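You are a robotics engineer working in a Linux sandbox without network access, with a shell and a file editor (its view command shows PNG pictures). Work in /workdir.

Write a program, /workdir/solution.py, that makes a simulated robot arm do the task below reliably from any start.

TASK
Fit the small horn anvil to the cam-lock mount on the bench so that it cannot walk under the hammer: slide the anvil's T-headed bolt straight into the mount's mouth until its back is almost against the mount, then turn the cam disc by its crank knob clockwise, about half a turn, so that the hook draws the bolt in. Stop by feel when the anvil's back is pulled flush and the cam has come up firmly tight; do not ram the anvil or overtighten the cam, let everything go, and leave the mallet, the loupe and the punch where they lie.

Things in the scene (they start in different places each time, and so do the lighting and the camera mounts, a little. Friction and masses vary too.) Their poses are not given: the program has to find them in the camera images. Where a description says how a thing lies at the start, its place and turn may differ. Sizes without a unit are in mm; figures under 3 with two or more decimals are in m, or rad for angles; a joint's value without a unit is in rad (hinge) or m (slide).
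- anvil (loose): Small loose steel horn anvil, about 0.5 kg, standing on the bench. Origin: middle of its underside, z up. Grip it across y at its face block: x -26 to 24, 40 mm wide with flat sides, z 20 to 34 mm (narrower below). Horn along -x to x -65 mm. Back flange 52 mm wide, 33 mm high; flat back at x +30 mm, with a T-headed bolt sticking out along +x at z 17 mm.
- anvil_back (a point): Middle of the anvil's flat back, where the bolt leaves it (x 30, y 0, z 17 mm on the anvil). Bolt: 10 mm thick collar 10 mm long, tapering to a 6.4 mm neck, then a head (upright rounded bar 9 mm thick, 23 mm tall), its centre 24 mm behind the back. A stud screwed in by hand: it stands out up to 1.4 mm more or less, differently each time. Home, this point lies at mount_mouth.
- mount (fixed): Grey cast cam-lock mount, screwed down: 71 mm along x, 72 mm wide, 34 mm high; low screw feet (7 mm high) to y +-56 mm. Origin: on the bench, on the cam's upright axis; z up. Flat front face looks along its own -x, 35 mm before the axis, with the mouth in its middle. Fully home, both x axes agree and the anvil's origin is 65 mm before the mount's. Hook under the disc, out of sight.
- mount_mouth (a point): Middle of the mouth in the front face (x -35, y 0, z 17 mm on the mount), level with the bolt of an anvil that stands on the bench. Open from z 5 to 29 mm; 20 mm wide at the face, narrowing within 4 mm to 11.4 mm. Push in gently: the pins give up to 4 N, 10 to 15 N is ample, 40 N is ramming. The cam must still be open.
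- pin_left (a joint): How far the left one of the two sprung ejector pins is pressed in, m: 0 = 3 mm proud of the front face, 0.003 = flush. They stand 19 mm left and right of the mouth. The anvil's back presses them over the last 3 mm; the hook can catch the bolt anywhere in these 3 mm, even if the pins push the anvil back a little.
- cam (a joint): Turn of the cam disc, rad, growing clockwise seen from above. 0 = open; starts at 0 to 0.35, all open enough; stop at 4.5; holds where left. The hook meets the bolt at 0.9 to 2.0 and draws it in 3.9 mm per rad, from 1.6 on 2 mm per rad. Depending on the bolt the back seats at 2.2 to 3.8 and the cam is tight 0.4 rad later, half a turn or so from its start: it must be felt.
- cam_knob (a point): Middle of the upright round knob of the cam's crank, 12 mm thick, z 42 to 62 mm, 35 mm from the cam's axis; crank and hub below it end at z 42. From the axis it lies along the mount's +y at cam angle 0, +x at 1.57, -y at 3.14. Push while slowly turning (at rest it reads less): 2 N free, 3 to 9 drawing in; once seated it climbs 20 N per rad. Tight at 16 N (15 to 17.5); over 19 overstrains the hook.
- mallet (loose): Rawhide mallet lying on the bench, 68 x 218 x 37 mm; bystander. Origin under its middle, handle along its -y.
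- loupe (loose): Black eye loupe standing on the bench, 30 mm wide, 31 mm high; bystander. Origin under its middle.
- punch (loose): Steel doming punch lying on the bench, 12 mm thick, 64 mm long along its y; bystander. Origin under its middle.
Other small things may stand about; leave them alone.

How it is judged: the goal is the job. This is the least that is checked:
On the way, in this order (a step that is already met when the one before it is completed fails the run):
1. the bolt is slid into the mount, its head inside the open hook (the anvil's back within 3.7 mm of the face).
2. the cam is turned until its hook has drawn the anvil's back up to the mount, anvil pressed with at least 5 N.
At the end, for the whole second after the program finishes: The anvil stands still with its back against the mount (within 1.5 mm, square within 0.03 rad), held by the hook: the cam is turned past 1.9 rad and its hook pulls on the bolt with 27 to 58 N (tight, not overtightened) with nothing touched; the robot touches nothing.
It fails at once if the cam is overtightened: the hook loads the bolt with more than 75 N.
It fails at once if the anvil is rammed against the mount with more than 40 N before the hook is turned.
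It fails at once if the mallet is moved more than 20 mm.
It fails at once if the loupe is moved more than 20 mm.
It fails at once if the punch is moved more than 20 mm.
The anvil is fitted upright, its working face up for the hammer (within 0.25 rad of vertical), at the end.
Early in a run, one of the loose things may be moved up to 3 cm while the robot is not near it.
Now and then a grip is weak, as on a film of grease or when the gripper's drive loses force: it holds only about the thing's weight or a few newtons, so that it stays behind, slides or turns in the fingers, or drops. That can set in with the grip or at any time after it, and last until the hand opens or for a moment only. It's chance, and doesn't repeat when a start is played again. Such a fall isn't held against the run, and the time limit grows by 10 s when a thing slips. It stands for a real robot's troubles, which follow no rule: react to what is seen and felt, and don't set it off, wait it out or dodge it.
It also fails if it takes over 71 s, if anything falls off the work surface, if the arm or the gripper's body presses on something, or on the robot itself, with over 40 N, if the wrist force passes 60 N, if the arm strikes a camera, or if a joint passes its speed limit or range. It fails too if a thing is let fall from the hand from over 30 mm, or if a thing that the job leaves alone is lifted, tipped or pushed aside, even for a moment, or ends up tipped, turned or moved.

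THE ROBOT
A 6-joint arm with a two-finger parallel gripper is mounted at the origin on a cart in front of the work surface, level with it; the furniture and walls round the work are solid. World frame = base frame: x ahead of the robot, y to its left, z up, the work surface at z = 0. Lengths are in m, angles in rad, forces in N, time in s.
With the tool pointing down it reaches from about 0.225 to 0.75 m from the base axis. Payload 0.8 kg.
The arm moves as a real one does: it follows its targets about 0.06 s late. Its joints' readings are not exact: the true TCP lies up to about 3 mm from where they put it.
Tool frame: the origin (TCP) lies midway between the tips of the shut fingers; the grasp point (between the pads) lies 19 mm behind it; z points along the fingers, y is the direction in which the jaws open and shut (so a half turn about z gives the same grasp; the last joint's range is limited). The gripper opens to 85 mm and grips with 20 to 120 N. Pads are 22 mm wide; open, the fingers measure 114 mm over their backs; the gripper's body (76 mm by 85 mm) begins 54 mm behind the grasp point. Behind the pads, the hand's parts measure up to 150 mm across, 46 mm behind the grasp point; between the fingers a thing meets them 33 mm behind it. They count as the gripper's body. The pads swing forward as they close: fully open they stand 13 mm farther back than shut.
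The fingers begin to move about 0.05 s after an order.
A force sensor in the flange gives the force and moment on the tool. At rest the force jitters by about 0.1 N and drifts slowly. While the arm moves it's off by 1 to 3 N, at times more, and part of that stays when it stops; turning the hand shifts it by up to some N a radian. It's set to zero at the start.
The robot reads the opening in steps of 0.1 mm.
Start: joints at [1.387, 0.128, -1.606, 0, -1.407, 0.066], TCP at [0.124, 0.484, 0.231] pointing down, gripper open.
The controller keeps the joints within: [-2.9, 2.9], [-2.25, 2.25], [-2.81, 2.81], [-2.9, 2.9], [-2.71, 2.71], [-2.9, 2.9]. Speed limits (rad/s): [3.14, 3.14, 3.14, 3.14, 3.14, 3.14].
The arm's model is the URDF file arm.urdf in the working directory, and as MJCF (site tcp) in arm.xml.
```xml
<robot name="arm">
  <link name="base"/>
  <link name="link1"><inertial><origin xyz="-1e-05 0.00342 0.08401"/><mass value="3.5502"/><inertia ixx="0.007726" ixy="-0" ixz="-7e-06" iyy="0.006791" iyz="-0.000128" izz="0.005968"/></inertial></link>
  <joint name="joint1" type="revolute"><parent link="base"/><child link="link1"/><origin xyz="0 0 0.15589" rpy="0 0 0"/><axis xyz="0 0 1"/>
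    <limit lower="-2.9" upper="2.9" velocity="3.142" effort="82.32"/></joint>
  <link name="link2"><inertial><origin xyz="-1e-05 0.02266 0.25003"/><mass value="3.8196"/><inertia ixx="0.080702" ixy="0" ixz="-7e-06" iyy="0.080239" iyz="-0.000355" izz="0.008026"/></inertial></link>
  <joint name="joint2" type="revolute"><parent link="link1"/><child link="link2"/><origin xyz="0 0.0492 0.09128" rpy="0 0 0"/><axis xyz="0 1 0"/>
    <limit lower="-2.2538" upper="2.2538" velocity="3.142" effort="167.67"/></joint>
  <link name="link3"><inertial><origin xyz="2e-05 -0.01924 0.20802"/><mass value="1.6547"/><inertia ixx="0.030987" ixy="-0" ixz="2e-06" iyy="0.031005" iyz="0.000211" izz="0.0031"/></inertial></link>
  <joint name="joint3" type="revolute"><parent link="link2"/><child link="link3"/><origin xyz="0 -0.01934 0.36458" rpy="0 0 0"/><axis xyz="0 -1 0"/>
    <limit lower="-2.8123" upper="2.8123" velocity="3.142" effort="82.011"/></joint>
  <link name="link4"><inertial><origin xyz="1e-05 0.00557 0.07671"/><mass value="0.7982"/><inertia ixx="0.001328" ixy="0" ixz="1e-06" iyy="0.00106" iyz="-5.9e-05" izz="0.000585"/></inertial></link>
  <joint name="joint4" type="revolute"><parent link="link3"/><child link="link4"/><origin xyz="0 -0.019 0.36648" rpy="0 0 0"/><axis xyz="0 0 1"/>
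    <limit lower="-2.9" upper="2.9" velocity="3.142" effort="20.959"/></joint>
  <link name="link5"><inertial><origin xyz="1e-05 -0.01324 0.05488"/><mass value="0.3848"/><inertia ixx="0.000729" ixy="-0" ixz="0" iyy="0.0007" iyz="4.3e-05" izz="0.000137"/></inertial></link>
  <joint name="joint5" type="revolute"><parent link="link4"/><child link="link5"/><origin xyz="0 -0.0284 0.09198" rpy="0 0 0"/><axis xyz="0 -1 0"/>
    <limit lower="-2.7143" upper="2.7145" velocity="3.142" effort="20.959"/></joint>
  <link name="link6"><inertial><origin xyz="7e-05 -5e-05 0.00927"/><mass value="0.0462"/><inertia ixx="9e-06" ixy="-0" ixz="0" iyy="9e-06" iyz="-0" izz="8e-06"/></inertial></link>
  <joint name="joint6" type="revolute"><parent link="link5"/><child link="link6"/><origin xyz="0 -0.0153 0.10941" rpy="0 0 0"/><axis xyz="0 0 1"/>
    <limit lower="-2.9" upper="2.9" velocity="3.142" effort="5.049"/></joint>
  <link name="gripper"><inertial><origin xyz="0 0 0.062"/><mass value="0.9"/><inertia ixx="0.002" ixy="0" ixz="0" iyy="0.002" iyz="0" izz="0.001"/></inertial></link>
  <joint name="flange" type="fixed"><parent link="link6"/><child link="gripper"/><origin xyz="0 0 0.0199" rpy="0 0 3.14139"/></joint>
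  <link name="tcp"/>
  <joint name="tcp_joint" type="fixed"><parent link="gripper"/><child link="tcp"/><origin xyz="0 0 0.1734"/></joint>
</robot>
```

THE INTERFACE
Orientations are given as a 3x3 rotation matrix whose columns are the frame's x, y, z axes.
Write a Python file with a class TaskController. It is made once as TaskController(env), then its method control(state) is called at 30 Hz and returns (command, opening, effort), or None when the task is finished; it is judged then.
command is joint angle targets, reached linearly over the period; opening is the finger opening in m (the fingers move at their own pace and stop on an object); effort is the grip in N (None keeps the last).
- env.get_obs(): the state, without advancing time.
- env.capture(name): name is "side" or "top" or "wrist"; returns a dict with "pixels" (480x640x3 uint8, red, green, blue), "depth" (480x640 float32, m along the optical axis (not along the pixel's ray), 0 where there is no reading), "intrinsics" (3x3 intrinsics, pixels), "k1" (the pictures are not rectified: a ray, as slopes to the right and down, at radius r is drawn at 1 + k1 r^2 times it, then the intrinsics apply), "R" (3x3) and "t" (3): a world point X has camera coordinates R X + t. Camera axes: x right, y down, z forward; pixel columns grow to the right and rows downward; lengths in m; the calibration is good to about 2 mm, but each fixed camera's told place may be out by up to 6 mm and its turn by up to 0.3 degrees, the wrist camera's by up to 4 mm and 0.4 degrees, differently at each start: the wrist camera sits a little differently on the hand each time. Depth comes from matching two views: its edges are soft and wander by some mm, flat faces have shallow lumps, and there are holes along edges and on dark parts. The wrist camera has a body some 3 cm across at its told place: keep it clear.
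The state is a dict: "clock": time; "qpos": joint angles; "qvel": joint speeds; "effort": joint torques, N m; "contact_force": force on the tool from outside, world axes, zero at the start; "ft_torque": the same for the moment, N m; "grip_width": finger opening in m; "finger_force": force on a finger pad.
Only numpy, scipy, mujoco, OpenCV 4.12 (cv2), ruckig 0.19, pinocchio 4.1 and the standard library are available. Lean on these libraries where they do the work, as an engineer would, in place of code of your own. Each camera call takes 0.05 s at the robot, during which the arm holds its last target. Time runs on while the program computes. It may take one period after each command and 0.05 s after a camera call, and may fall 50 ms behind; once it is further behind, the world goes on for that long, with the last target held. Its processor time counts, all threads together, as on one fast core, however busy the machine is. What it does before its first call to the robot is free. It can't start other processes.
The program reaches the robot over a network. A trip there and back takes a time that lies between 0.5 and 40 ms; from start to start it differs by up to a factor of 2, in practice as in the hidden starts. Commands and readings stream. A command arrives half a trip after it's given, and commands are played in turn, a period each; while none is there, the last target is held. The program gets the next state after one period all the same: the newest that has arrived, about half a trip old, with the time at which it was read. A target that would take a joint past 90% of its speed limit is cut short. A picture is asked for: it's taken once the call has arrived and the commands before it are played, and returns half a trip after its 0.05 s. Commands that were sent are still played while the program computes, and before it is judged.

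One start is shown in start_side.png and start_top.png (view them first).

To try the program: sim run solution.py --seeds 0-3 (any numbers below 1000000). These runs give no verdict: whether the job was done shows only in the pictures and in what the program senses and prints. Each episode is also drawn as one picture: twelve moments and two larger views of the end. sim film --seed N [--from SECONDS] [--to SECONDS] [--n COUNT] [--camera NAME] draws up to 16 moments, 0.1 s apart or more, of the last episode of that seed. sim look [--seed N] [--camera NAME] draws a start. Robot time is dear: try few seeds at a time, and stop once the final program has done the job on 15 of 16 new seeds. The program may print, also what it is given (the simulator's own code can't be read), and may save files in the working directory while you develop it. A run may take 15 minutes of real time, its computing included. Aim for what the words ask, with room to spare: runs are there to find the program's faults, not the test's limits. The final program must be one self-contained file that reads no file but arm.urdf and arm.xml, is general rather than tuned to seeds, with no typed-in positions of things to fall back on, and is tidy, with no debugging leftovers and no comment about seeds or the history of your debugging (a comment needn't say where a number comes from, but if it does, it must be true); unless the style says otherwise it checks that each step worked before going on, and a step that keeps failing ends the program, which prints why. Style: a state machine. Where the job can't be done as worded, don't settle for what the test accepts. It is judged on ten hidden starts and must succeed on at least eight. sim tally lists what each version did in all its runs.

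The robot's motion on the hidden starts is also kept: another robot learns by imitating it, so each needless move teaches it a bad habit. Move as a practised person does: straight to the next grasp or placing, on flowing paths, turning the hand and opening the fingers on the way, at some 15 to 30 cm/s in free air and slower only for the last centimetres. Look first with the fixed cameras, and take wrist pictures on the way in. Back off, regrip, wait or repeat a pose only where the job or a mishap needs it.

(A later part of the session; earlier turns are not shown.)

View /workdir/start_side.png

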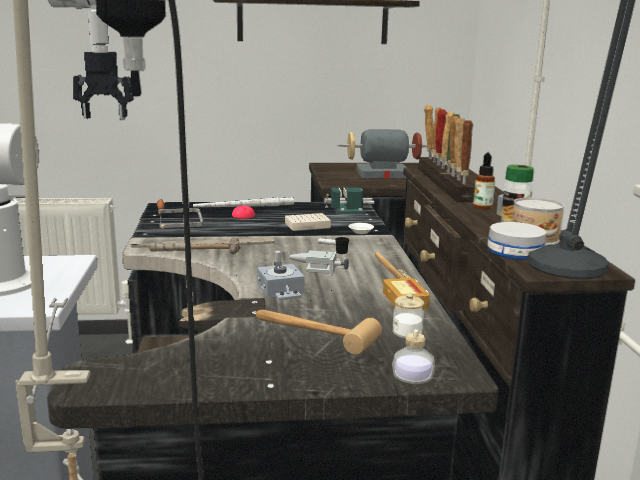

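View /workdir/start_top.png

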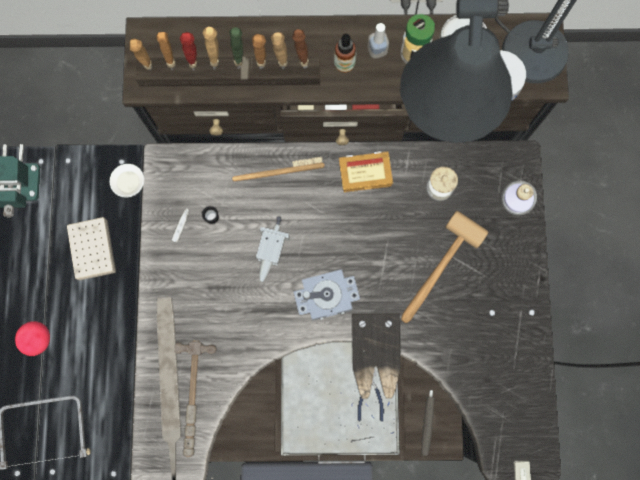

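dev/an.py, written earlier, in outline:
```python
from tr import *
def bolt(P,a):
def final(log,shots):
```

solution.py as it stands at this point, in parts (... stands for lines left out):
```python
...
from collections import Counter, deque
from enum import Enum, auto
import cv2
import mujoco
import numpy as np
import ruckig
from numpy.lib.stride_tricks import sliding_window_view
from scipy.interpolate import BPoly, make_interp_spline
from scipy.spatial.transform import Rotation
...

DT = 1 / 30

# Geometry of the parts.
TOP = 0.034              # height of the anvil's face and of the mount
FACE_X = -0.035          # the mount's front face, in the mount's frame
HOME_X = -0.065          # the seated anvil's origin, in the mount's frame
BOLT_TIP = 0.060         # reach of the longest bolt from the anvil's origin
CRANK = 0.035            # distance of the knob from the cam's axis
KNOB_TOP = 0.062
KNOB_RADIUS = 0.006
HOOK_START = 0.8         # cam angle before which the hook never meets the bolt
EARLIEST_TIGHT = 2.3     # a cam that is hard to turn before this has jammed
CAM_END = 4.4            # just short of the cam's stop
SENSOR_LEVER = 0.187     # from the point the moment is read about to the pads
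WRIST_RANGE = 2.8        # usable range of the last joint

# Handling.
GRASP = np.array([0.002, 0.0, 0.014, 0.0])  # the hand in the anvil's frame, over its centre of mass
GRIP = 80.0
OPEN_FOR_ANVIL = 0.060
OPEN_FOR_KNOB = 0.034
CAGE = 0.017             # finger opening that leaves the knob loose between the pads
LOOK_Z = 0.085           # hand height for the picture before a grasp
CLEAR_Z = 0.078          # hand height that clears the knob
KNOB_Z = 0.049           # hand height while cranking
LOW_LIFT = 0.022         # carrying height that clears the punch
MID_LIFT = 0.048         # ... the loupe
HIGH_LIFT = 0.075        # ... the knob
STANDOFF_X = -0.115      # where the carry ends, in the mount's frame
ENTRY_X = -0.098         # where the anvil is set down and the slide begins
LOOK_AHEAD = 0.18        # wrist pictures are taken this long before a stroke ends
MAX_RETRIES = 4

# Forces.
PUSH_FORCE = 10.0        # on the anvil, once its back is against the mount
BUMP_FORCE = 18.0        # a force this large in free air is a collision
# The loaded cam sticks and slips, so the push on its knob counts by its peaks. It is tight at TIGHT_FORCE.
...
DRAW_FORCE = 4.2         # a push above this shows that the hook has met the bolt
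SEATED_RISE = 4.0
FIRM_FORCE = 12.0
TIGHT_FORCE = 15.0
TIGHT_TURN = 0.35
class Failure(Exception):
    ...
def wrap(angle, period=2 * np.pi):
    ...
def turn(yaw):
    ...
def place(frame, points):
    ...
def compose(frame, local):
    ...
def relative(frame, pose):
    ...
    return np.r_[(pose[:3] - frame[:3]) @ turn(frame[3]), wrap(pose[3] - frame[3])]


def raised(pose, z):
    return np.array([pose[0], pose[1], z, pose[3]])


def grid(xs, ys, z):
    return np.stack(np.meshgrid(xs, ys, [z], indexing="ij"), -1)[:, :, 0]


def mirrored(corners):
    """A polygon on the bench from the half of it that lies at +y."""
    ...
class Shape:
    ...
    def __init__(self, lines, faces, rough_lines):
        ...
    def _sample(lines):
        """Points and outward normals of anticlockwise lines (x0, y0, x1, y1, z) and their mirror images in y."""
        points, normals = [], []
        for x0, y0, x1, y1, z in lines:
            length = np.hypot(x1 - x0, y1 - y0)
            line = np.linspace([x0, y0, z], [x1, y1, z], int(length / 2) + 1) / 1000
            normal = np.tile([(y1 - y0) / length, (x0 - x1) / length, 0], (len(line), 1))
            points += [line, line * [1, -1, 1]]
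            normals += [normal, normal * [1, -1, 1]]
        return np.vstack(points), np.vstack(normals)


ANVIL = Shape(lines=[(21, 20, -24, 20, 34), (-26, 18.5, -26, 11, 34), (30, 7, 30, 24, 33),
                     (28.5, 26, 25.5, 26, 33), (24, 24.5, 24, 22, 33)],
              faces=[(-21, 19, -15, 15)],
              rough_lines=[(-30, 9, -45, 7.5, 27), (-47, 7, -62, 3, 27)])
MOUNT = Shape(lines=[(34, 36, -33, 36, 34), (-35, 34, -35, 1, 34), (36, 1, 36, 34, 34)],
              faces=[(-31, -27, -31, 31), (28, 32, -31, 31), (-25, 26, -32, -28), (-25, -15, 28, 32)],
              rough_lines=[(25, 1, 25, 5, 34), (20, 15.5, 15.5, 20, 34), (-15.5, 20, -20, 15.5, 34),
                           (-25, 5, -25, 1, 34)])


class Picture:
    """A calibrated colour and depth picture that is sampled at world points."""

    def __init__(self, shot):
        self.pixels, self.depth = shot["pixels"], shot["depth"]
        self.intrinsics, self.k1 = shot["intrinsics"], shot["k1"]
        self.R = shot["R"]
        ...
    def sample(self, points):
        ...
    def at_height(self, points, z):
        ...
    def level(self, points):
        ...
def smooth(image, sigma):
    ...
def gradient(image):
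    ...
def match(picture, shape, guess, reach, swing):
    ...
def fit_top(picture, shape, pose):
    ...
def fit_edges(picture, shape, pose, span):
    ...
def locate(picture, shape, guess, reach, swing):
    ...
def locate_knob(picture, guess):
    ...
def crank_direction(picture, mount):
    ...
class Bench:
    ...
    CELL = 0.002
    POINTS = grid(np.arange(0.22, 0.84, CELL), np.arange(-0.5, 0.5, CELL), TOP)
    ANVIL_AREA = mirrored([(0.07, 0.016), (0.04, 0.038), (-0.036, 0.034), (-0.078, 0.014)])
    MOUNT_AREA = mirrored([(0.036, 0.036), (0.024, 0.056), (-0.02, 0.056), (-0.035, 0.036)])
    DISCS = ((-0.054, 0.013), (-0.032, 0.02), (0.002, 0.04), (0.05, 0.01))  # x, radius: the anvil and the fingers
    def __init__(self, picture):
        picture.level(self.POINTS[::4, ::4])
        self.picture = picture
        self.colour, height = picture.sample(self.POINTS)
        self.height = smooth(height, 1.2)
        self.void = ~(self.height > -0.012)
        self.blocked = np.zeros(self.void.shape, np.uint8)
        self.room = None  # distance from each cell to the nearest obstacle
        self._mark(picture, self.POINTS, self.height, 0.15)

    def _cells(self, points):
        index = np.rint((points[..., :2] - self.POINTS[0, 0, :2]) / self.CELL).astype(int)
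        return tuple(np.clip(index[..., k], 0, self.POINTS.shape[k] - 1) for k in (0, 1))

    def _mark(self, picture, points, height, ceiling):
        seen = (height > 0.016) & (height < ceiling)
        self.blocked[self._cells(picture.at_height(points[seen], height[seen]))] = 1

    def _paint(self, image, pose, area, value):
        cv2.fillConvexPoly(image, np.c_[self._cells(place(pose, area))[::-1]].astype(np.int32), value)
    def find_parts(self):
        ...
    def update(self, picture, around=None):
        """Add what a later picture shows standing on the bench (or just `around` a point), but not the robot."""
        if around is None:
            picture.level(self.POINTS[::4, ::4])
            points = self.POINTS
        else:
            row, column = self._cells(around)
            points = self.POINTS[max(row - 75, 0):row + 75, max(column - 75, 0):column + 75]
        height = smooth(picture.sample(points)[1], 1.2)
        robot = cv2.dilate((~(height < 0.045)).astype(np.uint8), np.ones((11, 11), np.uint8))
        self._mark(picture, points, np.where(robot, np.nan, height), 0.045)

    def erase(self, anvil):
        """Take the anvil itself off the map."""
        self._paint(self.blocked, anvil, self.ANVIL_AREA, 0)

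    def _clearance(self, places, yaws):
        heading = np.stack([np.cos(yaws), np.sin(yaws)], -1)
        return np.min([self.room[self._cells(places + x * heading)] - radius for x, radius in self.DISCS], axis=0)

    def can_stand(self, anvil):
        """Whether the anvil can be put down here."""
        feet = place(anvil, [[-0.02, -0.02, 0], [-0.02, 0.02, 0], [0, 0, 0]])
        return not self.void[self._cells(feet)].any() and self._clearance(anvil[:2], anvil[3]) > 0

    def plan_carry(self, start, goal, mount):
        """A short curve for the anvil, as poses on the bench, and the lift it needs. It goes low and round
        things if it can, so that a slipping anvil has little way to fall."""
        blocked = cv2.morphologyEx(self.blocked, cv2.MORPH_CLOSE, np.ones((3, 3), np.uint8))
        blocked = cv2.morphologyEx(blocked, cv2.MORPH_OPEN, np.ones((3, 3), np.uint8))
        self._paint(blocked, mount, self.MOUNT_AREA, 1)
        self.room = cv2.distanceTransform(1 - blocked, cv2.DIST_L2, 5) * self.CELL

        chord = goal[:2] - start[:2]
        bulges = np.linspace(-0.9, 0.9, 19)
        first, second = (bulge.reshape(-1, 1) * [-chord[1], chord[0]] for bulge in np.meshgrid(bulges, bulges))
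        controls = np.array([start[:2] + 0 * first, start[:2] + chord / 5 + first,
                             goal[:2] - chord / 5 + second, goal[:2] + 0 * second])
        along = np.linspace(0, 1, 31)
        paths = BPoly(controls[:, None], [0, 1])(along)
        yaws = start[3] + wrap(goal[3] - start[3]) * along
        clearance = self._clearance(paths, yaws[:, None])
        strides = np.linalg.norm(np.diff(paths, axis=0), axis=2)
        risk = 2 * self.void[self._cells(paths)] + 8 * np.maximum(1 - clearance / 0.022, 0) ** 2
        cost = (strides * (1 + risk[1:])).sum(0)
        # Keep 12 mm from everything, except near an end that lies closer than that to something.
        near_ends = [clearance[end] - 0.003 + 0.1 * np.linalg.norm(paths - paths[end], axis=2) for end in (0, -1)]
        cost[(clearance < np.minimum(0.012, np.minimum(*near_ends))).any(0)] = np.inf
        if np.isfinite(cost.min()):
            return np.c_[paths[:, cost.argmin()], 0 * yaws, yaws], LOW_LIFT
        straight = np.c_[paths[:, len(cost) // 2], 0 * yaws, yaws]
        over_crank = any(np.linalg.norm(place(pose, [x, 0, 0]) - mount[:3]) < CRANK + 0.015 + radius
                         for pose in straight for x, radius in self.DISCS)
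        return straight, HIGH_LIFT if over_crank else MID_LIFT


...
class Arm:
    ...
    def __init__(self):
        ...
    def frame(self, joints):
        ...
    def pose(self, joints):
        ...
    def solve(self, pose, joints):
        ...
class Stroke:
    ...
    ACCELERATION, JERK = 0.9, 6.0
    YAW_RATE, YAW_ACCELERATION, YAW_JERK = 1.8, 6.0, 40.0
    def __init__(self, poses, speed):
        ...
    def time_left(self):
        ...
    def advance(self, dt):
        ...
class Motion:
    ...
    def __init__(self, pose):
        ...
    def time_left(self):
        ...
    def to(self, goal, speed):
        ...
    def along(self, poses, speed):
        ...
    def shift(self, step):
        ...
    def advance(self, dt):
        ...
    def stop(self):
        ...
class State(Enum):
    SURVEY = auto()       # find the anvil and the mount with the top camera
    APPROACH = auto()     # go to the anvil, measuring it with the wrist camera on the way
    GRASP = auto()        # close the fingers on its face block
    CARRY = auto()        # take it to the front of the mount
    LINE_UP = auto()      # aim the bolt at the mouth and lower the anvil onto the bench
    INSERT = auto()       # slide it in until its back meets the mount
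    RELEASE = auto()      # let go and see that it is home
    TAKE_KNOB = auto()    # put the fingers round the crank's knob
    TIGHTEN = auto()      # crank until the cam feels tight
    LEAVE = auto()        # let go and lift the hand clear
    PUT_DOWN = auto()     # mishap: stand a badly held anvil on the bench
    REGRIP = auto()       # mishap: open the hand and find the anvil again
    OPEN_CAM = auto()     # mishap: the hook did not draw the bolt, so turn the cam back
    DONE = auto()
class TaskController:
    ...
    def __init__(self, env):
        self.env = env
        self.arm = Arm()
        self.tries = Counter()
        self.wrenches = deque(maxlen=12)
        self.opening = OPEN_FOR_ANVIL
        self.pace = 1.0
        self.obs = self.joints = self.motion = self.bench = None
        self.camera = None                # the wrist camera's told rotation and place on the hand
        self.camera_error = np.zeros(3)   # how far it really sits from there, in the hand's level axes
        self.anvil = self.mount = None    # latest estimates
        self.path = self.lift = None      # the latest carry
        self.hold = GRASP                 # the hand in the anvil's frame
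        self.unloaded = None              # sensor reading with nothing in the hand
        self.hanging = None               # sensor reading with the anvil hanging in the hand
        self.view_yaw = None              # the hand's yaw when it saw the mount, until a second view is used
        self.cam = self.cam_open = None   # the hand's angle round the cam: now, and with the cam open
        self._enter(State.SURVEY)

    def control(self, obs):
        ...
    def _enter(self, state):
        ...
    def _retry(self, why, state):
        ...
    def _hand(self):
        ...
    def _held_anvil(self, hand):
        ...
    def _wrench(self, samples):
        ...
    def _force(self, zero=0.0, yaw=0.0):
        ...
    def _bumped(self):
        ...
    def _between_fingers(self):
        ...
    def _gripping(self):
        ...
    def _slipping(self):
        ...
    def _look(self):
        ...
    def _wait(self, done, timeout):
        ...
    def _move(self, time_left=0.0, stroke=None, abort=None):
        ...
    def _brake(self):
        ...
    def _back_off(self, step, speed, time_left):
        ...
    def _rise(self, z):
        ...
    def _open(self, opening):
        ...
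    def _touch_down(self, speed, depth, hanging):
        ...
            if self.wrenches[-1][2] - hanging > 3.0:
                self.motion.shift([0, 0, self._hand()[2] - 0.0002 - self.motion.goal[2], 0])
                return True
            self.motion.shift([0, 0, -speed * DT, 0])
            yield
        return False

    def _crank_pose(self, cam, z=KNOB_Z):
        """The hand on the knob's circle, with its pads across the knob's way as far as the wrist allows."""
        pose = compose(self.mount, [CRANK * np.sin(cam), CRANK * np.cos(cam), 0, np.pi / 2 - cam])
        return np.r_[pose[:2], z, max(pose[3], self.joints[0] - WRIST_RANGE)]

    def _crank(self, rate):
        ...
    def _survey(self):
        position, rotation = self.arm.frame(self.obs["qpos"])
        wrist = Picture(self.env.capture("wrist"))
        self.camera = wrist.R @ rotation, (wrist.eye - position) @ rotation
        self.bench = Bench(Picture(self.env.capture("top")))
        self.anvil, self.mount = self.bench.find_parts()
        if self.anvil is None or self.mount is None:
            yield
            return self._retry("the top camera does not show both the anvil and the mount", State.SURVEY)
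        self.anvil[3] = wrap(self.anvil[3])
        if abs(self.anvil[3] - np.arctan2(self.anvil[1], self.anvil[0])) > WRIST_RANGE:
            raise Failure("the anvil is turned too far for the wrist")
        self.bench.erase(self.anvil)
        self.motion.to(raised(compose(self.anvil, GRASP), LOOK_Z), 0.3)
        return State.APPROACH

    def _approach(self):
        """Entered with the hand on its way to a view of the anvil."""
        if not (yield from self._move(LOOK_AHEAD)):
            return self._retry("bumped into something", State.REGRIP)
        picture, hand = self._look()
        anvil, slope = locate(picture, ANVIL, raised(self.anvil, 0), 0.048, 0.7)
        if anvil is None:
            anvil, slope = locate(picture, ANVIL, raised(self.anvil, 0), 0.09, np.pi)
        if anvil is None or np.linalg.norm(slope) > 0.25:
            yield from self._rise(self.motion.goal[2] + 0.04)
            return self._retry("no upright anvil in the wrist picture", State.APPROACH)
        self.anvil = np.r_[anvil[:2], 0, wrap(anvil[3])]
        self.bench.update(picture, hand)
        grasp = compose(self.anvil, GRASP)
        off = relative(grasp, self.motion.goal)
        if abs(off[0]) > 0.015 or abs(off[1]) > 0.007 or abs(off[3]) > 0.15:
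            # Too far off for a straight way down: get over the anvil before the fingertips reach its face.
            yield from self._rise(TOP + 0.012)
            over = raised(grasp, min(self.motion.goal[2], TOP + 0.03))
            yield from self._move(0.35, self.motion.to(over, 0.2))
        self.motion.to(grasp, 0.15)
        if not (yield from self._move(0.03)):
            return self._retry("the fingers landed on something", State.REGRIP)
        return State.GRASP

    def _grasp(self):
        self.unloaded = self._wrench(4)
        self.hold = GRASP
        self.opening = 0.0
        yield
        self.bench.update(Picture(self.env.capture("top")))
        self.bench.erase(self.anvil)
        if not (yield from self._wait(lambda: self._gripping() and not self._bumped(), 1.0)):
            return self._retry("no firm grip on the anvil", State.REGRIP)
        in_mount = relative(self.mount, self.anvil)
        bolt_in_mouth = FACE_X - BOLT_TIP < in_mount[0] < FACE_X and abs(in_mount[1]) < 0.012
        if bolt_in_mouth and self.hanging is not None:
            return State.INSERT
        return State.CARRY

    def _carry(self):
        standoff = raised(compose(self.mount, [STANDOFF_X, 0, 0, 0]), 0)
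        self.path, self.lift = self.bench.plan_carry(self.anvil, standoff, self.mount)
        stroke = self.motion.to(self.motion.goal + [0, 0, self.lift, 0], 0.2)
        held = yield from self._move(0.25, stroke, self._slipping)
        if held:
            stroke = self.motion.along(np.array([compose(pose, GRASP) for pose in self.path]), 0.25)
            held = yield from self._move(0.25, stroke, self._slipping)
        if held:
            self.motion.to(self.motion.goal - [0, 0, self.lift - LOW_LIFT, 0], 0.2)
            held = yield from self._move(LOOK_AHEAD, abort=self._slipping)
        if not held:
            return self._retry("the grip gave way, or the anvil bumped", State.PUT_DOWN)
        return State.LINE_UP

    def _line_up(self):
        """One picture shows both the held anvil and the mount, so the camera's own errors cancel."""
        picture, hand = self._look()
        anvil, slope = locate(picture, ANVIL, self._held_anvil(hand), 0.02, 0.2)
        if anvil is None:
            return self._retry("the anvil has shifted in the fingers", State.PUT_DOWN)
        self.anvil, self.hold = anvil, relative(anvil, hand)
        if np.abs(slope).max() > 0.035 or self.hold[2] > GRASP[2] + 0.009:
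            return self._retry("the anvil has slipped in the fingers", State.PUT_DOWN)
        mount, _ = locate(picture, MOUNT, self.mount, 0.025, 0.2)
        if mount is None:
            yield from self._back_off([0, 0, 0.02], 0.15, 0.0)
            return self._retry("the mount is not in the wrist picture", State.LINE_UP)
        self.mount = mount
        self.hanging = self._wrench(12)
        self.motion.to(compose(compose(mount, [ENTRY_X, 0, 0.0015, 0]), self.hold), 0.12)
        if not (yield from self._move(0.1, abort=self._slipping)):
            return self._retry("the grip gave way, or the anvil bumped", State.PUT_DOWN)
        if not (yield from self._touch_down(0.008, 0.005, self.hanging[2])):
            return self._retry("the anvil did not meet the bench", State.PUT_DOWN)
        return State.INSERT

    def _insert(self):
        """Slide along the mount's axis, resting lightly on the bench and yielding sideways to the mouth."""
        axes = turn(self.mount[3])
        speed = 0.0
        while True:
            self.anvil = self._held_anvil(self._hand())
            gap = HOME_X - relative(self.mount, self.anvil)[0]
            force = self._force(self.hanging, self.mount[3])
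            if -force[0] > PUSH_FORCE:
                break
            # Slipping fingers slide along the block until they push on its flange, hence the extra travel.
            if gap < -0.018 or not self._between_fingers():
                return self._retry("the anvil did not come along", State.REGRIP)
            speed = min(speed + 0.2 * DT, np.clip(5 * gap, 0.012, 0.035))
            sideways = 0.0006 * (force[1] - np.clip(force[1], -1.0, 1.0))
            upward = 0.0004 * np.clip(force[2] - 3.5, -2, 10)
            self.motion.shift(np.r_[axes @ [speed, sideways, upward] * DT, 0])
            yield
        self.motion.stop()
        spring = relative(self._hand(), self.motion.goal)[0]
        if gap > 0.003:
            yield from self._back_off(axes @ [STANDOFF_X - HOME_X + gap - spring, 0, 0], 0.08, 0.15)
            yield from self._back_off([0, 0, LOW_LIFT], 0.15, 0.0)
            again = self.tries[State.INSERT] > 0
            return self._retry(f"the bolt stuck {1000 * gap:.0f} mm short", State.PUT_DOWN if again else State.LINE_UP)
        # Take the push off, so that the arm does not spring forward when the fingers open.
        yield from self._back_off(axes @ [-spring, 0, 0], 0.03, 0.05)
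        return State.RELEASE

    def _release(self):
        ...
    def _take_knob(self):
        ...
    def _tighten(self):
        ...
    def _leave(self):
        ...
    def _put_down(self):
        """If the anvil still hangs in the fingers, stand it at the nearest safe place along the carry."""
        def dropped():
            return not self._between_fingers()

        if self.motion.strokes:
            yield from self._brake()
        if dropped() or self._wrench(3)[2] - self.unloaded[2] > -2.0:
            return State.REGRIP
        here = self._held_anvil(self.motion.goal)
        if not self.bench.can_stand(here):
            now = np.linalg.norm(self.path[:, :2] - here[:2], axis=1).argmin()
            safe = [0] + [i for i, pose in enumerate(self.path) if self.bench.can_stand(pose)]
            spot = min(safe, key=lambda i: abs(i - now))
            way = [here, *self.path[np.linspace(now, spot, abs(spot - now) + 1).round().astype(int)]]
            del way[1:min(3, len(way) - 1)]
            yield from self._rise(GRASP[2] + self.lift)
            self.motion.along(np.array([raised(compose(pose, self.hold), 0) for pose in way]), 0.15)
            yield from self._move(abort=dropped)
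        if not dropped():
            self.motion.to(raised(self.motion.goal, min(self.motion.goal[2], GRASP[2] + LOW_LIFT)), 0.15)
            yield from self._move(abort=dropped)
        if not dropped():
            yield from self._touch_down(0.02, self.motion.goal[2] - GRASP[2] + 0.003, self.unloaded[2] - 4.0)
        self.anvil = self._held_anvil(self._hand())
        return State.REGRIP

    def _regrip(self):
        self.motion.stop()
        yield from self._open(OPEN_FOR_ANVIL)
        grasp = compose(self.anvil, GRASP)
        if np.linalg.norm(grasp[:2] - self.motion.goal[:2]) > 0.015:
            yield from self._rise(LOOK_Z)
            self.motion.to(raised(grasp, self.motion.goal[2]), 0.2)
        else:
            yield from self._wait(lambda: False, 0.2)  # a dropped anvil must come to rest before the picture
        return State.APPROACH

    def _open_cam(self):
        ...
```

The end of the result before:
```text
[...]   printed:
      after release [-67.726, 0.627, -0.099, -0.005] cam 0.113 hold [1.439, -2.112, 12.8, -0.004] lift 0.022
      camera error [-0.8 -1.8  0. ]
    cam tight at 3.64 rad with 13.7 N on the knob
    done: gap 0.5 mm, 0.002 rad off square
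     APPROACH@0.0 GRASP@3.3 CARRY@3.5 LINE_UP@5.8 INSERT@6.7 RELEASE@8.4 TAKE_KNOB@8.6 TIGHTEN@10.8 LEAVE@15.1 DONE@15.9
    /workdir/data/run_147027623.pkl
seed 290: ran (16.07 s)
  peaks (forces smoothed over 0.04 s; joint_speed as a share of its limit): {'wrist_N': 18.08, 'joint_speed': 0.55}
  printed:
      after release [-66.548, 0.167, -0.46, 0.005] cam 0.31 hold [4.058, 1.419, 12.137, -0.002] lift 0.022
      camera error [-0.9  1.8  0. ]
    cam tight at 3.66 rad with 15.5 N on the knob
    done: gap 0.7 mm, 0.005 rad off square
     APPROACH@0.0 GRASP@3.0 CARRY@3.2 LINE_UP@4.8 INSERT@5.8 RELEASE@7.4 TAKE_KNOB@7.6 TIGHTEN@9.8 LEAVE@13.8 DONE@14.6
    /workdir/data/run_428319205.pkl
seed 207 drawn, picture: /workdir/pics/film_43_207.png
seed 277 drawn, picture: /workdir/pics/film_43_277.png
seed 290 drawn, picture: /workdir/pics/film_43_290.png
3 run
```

```bash
cd /workdir/dev; python - <<'E'
from an import *
o=[]
for s in ('207','290','277'):
    log,shots=pickle.load(open(f'../data/r{s}.pkl','rb')); M=[l for l in log if l['state']=='LINE_UP'][0]['mount']
    X=S.place(M,S.grid(np.arange(.04,-.2,-.0005),np.arange(.1,-.14,-.0005),.0)); row=[]
    for x,kind in ((shots[1],0),([x for x in shots if x[0]=='LINE_UP'][0],0),([x for x in shots if x[0]=='LINE_UP'][0],1)):
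        P=S.Picture(x[3]); c,h=P.sample(X); im=c[...,::-1].astype(np.uint8).copy() if kind==0 else col(np.nan_to_num(h),-.01,.01,np.isfinite(h))
        cv2.rectangle(im,(160,int((40+35)*2)),(240,int((40+91)*2)),(0,255,0)); row.append(im)
    o.append(np.hstack(row))
    L=[l for l in log if l['state'] in('LINE_UP','INSERT')][14:70:3]
    print(s,[(round(S.relative(M,np.r_[fk(l['qpos'])[0],0])[0]*1e3),round(fk(l['qpos'])[0][2]*1e3,1),round(l['contact_force'][2],1)) for l in L])
cv2.imwrite('/tmp/m.png',np.vstack(o))
E
```

View /tmp/m.png

```text
207 [(-100, np.float64(18.8), np.float64(-6.4)), (-96, np.float64(15.2), np.float64(-5.9)), (-96, np.float64(14.7), np.float64(-5.8)), (-95, np.float64(14.6), np.float64(-5.8)), (-95, np.float64(14.0), np.float64(-5.8)), (-95, np.float64(12.9), np.float64(-5.9)), (-96, np.float64(11.9), np.float64(-5.6)), (-96, np.float64(10.9), np.float64(-6.3)), (-113, np.float64(36.3), np.float64(-6.1)), (-113, np.float64(35.4), np.float64(-5.2)), (-108, np.float64(30.9), np.float64(-5.0)), (-102, np.float64(23.2), np.float64(-6.7)), (-97, np.float64(16.9), np.float64(-6.3)), (-96, np.float64(15.1), np.float64(-6.4)), (-96, np.float64(15.1), np.float64(-6.3)), (-95, np.float64(15.0), np.float64(-6.3)), (-95, np.float64(14.2), np.float64(-6.1)), (-96, np.float64(13.0), np.float64(-6.3)), (-96, np.float64(12.0), np.float64(-6.4))]
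290 [(-99, np.float64(19.4), np.float64(-6.6)), (-94, np.float64(15.6), np.float64(-6.7)), (-94, np.float64(15.0), np.float64(-6.3)), (-93, np.float64(14.8), np.float64(-6.7)), (-93, np.float64(14.4), np.float64(-6.8)), (-93, np.float64(13.8), np.float64(4.9)), (-93, np.float64(13.9), np.float64(-2.9)), (-92, np.float64(13.9), np.float64(-0.2)), (-87, np.float64(13.9), np.float64(-1.7)), (-84, np.float64(13.9), np.float64(-1.2)), (-80, np.float64(13.9), np.float64(-2.3)), (-76, np.float64(13.9), np.float64(-3.1)), (-73, np.float64(13.9), np.float64(-4.0)), (-69, np.float64(13.9), np.float64(-4.3)), (-66, np.float64(13.9), np.float64(-3.9)), (-63, np.float64(13.9), np.float64(-0.5)), (-62, np.float64(13.9), np.float64(-0.4)), (-61, np.float64(14.0), np.float64(-0.6)), (-61, np.float64(13.9), np.float64(3.0))]
277 [(-98, np.float64(15.2), np.float64(-6.1)), (-97, np.float64(13.5), np.float64(-5.3)), (-96, np.float64(13.6), np.float64(-5.2)), (-96, np.float64(13.5), np.float64(-5.1)), (-96, np.float64(13.2), np.float64(3.7)), (-96, np.float64(13.4), np.float64(-3.0)), (-94, np.float64(13.4), np.float64(-0.1)), (-90, np.float64(13.4), np.float64(-1.0)), (-86, np.float64(13.4), np.float64(1.0)), (-83, np.float64(13.4), np.float64(0.4)), (-79, np.float64(13.4), np.float64(0.2)), (-76, np.float64(13.4), np.float64(-1.5)), (-72, np.float64(13.4), np.float64(-0.7)), (-69, np.float64(13.5), np.float64(-1.8)), (-66, np.float64(13.5), np.float64(0.8)), (-65, np.float64(13.5), np.float64(1.6)), (-64, np.float64(13.5), np.float64(0.7)), (-63, np.float64(13.5), np.float64(2.7)), (-63, np.float64(13.5), np.float64(5.5))]
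```

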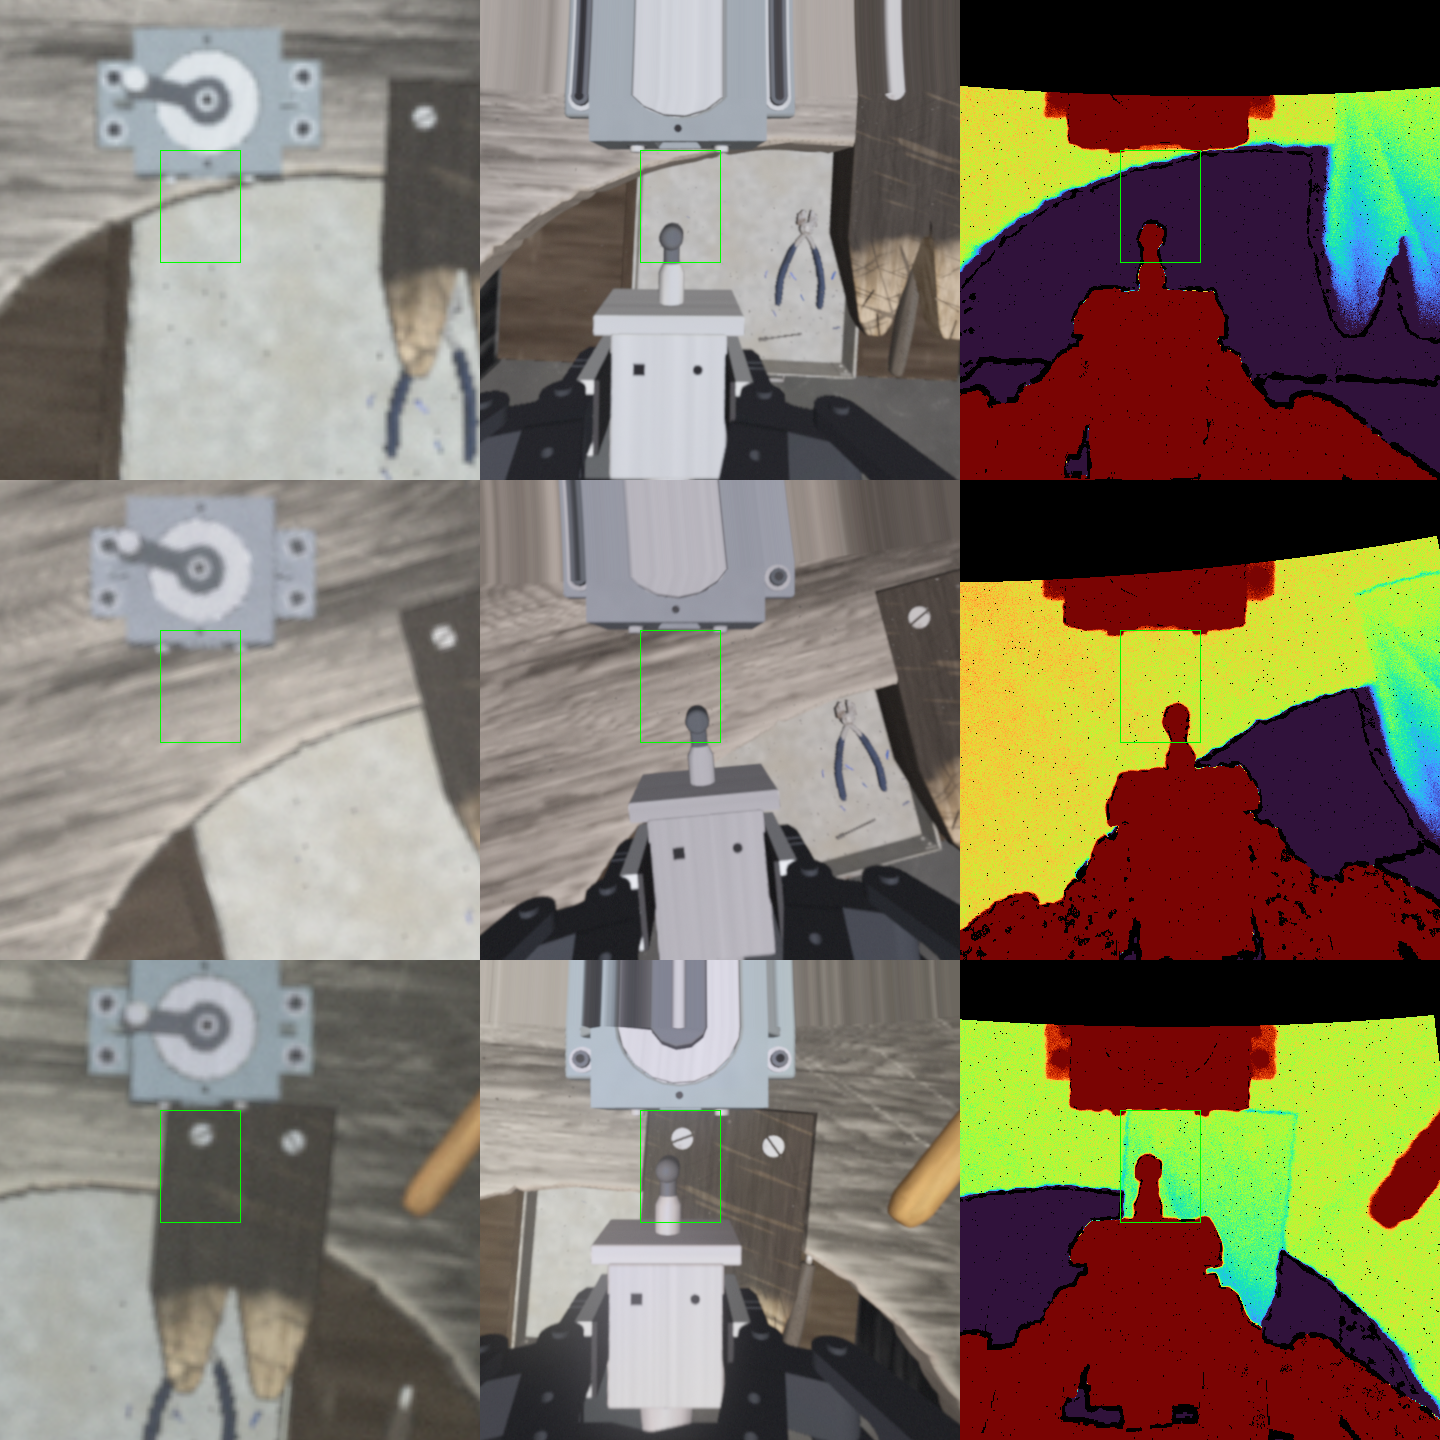

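```bash
cd /workdir; cp solution.py dev/v1.py; python - <<'E'
s=open('solution.py').read()
def rep(a,b,n=1):
    global s
    assert s.count(a)==n,(s.count(a),a); s=s.replace(a,b)
def between(a,b,new):
    global s
    i=s.index(a); j=s.index(b,i); s=s[:i]+new+s[j:]
rep('''BOLT_TIP = 0.060 ''','''HEAD_X = 0.054           # the centre of the bolt's head, in the anvil's frame
BOLT_TIP = 0.060 ''')
rep('''GRIP = 80.0
''','''HIGH_GRASP = GRASP + [0, 0, 0.008, 0]       # keeps the fingertips above a handle that lies beside the lane
GRIP = 80.0
''')
between('STANDOFF_X = ','LOOK_AHEAD','''STANDOFF_GAP = 0.050     # how far short of home the carry ends
ENTRY_GAP = 0.033        # ... the anvil is set down and the slide begins
SQUARE_GAP = 0.007       # ... the anvil must be square, as its collar enters the mouth
SWING_PER_GAP = 27.0     # rad per m: how far the mouth lets the anvil swing about the bolt's head before that
''')
rep('''def grid(xs, ys, z):''','''def allowed_swing(gap):
    return SWING_PER_GAP * max(gap - SQUARE_GAP, 0.0)


def in_lane(mount, gap, swing, z=0.0):
    """The anvil `gap` short of home with the bolt's head on the mount's axis, swung about that head."""
    swing = np.clip(swing, -allowed_swing(gap), allowed_swing(gap))
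    return compose(compose(mount, [HOME_X + HEAD_X - gap, 0, z, swing]), [-HEAD_X, 0, 0, 0])


def grid(xs, ys, z):''')
rep('''        self._mark(picture, self.POINTS, self.height, 0.15)
''','''        self._mark(picture, self.POINTS, self.colour, self.height, 0.15)
''')
between('    def _mark(','        self.blocked[self._cells(picture.at','''    def _mark(self, picture, points, colour, height, ceiling):
        """The bench is grey, so on coloured things a height that could be a lump in the depth counts too."""
        red, green, blue = cv2.split(colour)
        brightest = cv2.max(cv2.max(red, green), blue)
        coloured = brightest - cv2.min(cv2.min(red, green), blue) > 0.3 * brightest + 5
        seen = (height > np.where(coloured, 0.008, 0.016)) & (height < ceiling)
''')
rep('''        height = smooth(picture.sample(points)[1], 1.2)
        robot =''','''        colour, height = picture.sample(points)
        height = smooth(height, 1.2)
        robot =''')
rep("self._mark(picture, points, np.where","self._mark(picture, points, colour, np.where")
rep('''    DISCS = (''','''    MOUNT_BLUR = mirrored([(0.052, 0.07), (-0.05, 0.07)])
    BASE = mirrored([(0.03, 0.026), (0.012, 0.02), (0, 0.02), (-0.013, 0.02), (-0.026, 0.02), (-0.026, 0.007)])
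    OVERHANGS = mirrored([(0.013, 0.04), (-0.009, 0.04), (-0.04, 0.008), (-0.062, 0.003)])  # fingers and horn
    DISCS = (''')
rep('''    def _clearance(self''','''    def _distances(self, mount, area, value):
        """Distance from each cell to the nearest obstacle, with the mount's `area` set to `value`."""
        blocked = cv2.morphologyEx(self.blocked, cv2.MORPH_CLOSE, np.ones((3, 3), np.uint8))
        blocked = cv2.morphologyEx(blocked, cv2.MORPH_OPEN, np.ones((3, 3), np.uint8))
        self._paint(blocked, mount, area, value)
        return cv2.distanceTransform(1 - blocked, cv2.DIST_L2, 5) * self.CELL

    def plan_entry(self, mount):
        """Whether something crowds the lane before the mouth, and the swing that keeps the anvil off it best."""
        room = self._distances(mount, self.MOUNT_BLUR, 0)

        def crowding(swing):
            poses = [in_lane(mount, gap, swing) for gap in np.linspace(0, ENTRY_GAP, 8)]
            return sum(weight * (np.maximum(1 - room[self._cells(place(pose, part))] / 0.014, 0) ** 2).sum()
                       for pose in poses for part, weight in ((self.BASE, 1.0), (self.OVERHANGS, 0.2)))

        return crowding(0.0) > 0, min(np.linspace(-0.35, 0.35, 9), key=lambda swing: crowding(swing) + 0.1 * abs(swing))

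    def _clearance(self''')
between('''        blocked = cv2.morphologyEx(self.blocked, cv2.MORPH_CLOSE, np.ones((3, 3), np.uint8))
        blocked = cv2.morphologyEx(blocked, cv2.MORPH_OPEN, np.ones((3, 3), np.uint8))
        self._paint(blocked, mount, self.MOUNT_AREA, 1)''',"        chord = goal","        self.room = self._distances(mount, self.MOUNT_AREA, 1)\n")
rep("def plan_carry(self, start, goal, mount):","def plan_carry(self, start, goal, mount, crowded):")
rep('''        """A short curve for the anvil, as poses on the bench, and the lift it needs. It goes low and round
        things if it can, so that a slipping anvil has little way to fall."""''','''        """A short curve for the anvil, as poses on the bench, and the lift it needs. Unless its end is crowded
        it goes low and round things if it can, so that a slipping anvil has little way to fall."""''')
rep("        if np.isfinite(cost.min()):","        if np.isfinite(cost.min()) and not crowded:")

rep('''        self.hold = GRASP                 # the hand in the anvil's frame
''','''        self.crowded = self.swing = None  # whether something lies near the lane, and the entry that avoids it
        self.grasp = self.hold = GRASP    # the hand in the anvil's frame: as planned, and as last seen
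        self.bench_load = 0.0             # how much of the anvil's weight the bench takes in the slide
''')
rep('''        self.motion.to(raised(compose(self.anvil, GRASP), LOOK_Z), 0.3)
''','''        self.grasp = HIGH_GRASP if self.bench.plan_entry(self.mount)[0] else GRASP
        self.motion.to(raised(compose(self.anvil, self.grasp), LOOK_Z), 0.3)
''')
rep("grasp = compose(self.anvil, GRASP)","grasp = compose(self.anvil, self.grasp)",2)
rep("        self.hold = GRASP\n","        self.hold = self.grasp\n")
between("        standoff = raised(","        stroke = self.motion.to(self.motion.goal + [0, 0, self.lift",'''        self.crowded, self.swing = self.bench.plan_entry(self.mount)
        standoff = raised(in_lane(self.mount, STANDOFF_GAP, self.swing), 0)
        self.path, self.lift = self.bench.plan_carry(self.anvil, standoff, self.mount, self.crowded)
''')
rep("[compose(pose, GRASP) for pose in self.path]","[compose(pose, self.grasp) for pose in self.path]")
rep("self.motion.to(self.motion.goal - [0, 0, self.lift - LOW_LIFT, 0], 0.2)","self.motion.to(raised(self.motion.goal, self._standoff_z()), 0.2)")
rep('''    def _crank_pose(self''','''    def _standoff_z(self):
        return self.grasp[2] + (MID_LIFT if self.crowded else LOW_LIFT)

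    def _crank_pose(self''')
rep("self.hold[2] > GRASP[2] + 0.009","self.hold[2] > self.grasp[2] + 0.009")
between("        self.motion.to(compose(compose(mount, [ENTRY_X","        # Take the push off",'''        # The mount may stand so near the bench's edge that the slide begins in the air.
        under = place(in_lane(mount, ENTRY_GAP, self.swing), grid(np.arange(0.008, 0.028, 0.002), FOOT_YS, 0))
        on_bench = np.mean(np.abs(picture.sample(under)[1] - mount[2]) < 0.003) > 0.1
        entry = compose(in_lane(mount, ENTRY_GAP, self.swing, 0.0015 if on_bench else 0.0005), self.hold)
        held = True
        if self.crowded:
            stroke = self.motion.to(entry + [0, 0, 0.035, 0], 0.12)
            held = yield from self._move(0.25, stroke, self._slipping)
        if held:
            self.motion.to(entry, 0.12)
            held = yield from self._move(0.1, abort=self._slipping)
        if not held:
            return self._retry("the grip gave way, or the anvil bumped", State.PUT_DOWN)
        landed = on_bench and (yield from self._touch_down(0.008, 0.004, self.hanging[2]))
        if not landed:
            yield from self._back_off([0, 0, mount[2] + 0.0005 + self.hold[2] - self.motion.goal[2]], 0.05, 0.0)
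        self.bench_load = 3.5 if landed else 0.0
        return State.INSERT

    def _insert(self):
        """Slide along the mount's axis, squaring up in time and yielding to the bench and the mouth."""
        axes = turn(self.mount[3])
        speed = 0.0
        while True:
            self.anvil = self._held_anvil(self._hand())
            gap = HOME_X + HEAD_X - relative(self.mount, compose(self.anvil, [HEAD_X, 0, 0, 0]))[0]
            force = self._force(self.hanging, self.mount[3])
            if -force[0] > PUSH_FORCE:
                break
            # Slipping fingers slide along the block until they push on its flange, hence the extra travel.
            if gap < -0.018 or not self._between_fingers():
                return self._retry("the anvil did not come along", State.REGRIP)
            head = compose(self._held_anvil(self.motion.goal), [HEAD_X, 0, 0, 0])
            head_x, _, _, swing = relative(self.mount, head)
            allowed = allowed_swing(HOME_X + HEAD_X - head_x)
            squaring = np.clip(np.clip(swing, -allowed, allowed) - swing, -0.7 * DT, 0.7 * DT)
            squared = compose(head + [0, 0, 0, squaring], relative(head, self.motion.goal))
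            speed = min(speed + 0.2 * DT, np.clip(5 * gap, 0.012, 0.02 if abs(swing) > 0.03 else 0.035))
            sideways = 0.0006 * (force[1] - np.clip(force[1], -1.0, 1.0))
            upward = 0.0004 * np.clip(force[2] - self.bench_load, -2, 10)
            self.motion.shift(squared - self.motion.goal + np.r_[axes @ [speed, sideways, upward] * DT, 0])
            yield
        self.motion.stop()
        spring = (self.motion.goal - self._hand())[:3] @ axes[:, 0]
        if gap > 0.003:
            way_out = [compose(in_lane(self.mount, out, self.swing), self.hold)
                       for out in np.linspace(gap - spring, max(ENTRY_GAP, gap + 0.002), 6)]
            stroke = self.motion.along(np.array(way_out), 0.04)
            yield from self._wait(lambda: stroke.time_left < 0.1, 3.0)
            yield from self._back_off([0, 0, self._standoff_z() - self.motion.goal[2]], 0.15, 0.0)
            again = self.tries[State.INSERT] > 0
            return self._retry(f"the bolt stuck {1000 * gap:.0f} mm short", State.PUT_DOWN if again else State.LINE_UP)
''')
rep("grid(np.arange(0.008, 0.028, 0.002), FOOT_YS, 0))","FRONT_OF_BASE)")
rep('''class Picture:''','''FRONT_OF_BASE = grid(np.arange(0.008, 0.028, 0.002), np.arange(-0.018, 0.019, 0.002), 0)


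class Picture:''')
s=s.replace('''(-25, 5, -25, 1, 34)])


FRONT''','''(-25, 5, -25, 1, 34)])
FRONT''')
rep("self._rise(GRASP[2] + self.lift)","self._rise(self.grasp[2] + self.lift)")
rep("min(self.motion.goal[2], GRASP[2] + LOW_LIFT)","min(self.motion.goal[2], self.grasp[2] + LOW_LIFT)")
rep("self.motion.goal[2] - GRASP[2] + 0.003","self.motion.goal[2] - self.grasp[2] + 0.003")
open('solution.py','w').write(s)
E
grep -n "GRASP\b" solution.py | grep -v State; awk 'length>120' solution.py
sed -i "s/'lift', s.lift)/'lift', s.lift, 'crowded', s.crowded, s.swing, 'load', s.bench_load)/" dev/wrap.txt
cat > dev/ent.py <<'E'
from an import *; import glob,time
o=[]
for s in '0 3 4 5 6 7 8 11 14 17 22 23 101 103 207 277 290'.split():
    log,shots=pickle.load(open(f'../data/r{s}.pkl','rb'))
    b=S.Bench(S.Picture(shots[1][3])); a,m=b.find_parts(); b.erase(a); e0=b.plan_entry(m)
    P=S.Picture(shots[2][3]); a,_=S.locate(P,S.ANVIL,a,.048,.7); b.update(P,a); t=time.time(); b.update(S.Picture(shots[3][3])); b.erase(a); t1=time.time()
    e=b.plan_entry(m); p,l=b.plan_carry(S.raised(a,0),S.in_lane(m,S.STANDOFF_GAP,e[1]),m,e[0]); print(s,e0,e,l,round(t1-t,3),round(time.time()-t1,3))
    im=b.colour[...,::-1].astype(np.uint8).copy(); im[b.room==0,2]=255; im[b.room==0,:2]//=3; im[b.void]//=3
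    rr,c=b._cells(p); im[rr,c]=(0,255,0) if l<.03 else (255,0,0); o.append(im[::-1,::-1][:260,60:440])
while len(o)%4: o.append(o[0]*0)
cv2.imwrite('/tmp/m.png',np.vstack([np.hstack(o[i:i+4]) for i in range(0,len(o),4)]))
E
cd dev; python ent.py
```

View /tmp/m.png

```text
37:GRASP = np.array([0.002, 0.0, 0.014, 0.0])  # the hand in the anvil's frame, over its centre of mass
38:HIGH_GRASP = GRASP + [0, 0, 0.008, 0]       # keeps the fingertips above a handle that lies beside the lane
544:    GRASP = auto()        # close the fingers on its face block
574:        self.grasp = self.hold = GRASP    # the hand in the anvil's frame: as planned, and as last seen
747:        self.grasp = HIGH_GRASP if self.bench.plan_entry(self.mount)[0] else GRASP
0 (np.False_, np.float64(0.0)) (np.False_, np.float64(0.0)) 0.075 0.029 0.017
3 (np.False_, np.float64(0.0)) (np.False_, np.float64(0.0)) 0.022 0.031 0.015
4 (np.False_, np.float64(0.0)) (np.False_, np.float64(0.0)) 0.022 0.021 0.011
5 (np.False_, np.float64(0.0)) (np.False_, np.float64(0.0)) 0.075 0.031 0.018
6 (np.False_, np.float64(0.0)) (np.False_, np.float64(0.0)) 0.022 0.019 0.011
7 (np.False_, np.float64(0.0)) (np.False_, np.float64(0.0)) 0.022 0.02 0.01
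8 (np.False_, np.float64(0.0)) (np.False_, np.float64(0.0)) 0.022 0.029 0.017
11 (np.False_, np.float64(0.0)) (np.False_, np.float64(0.0)) 0.022 0.03 0.018
14 (np.False_, np.float64(0.0)) (np.False_, np.float64(0.0)) 0.022 0.022 0.011
17 (np.False_, np.float64(0.0)) (np.False_, np.float64(0.0)) 0.022 0.021 0.011
22 (np.False_, np.float64(0.0)) (np.False_, np.float64(0.0)) 0.022 0.022 0.011
23 (np.False_, np.float64(0.0)) (np.False_, np.float64(0.0)) 0.022 0.034 0.018
101 (np.True_, np.float64(-0.35)) (np.True_, np.float64(-0.35)) 0.075 0.031 0.019
103 (np.True_, np.float64(-0.35)) (np.True_, np.float64(-0.35)) 0.075 0.033 0.02
207 (np.False_, np.float64(0.0)) (np.False_, np.float64(0.0)) 0.022 0.027 0.023
277 (np.False_, np.float64(0.0)) (np.False_, np.float64(0.0)) 0.022 0.038 0.018
290 (np.False_, np.float64(0.0)) (np.False_, np.float64(0.0)) 0.022 0.031 0.015
```

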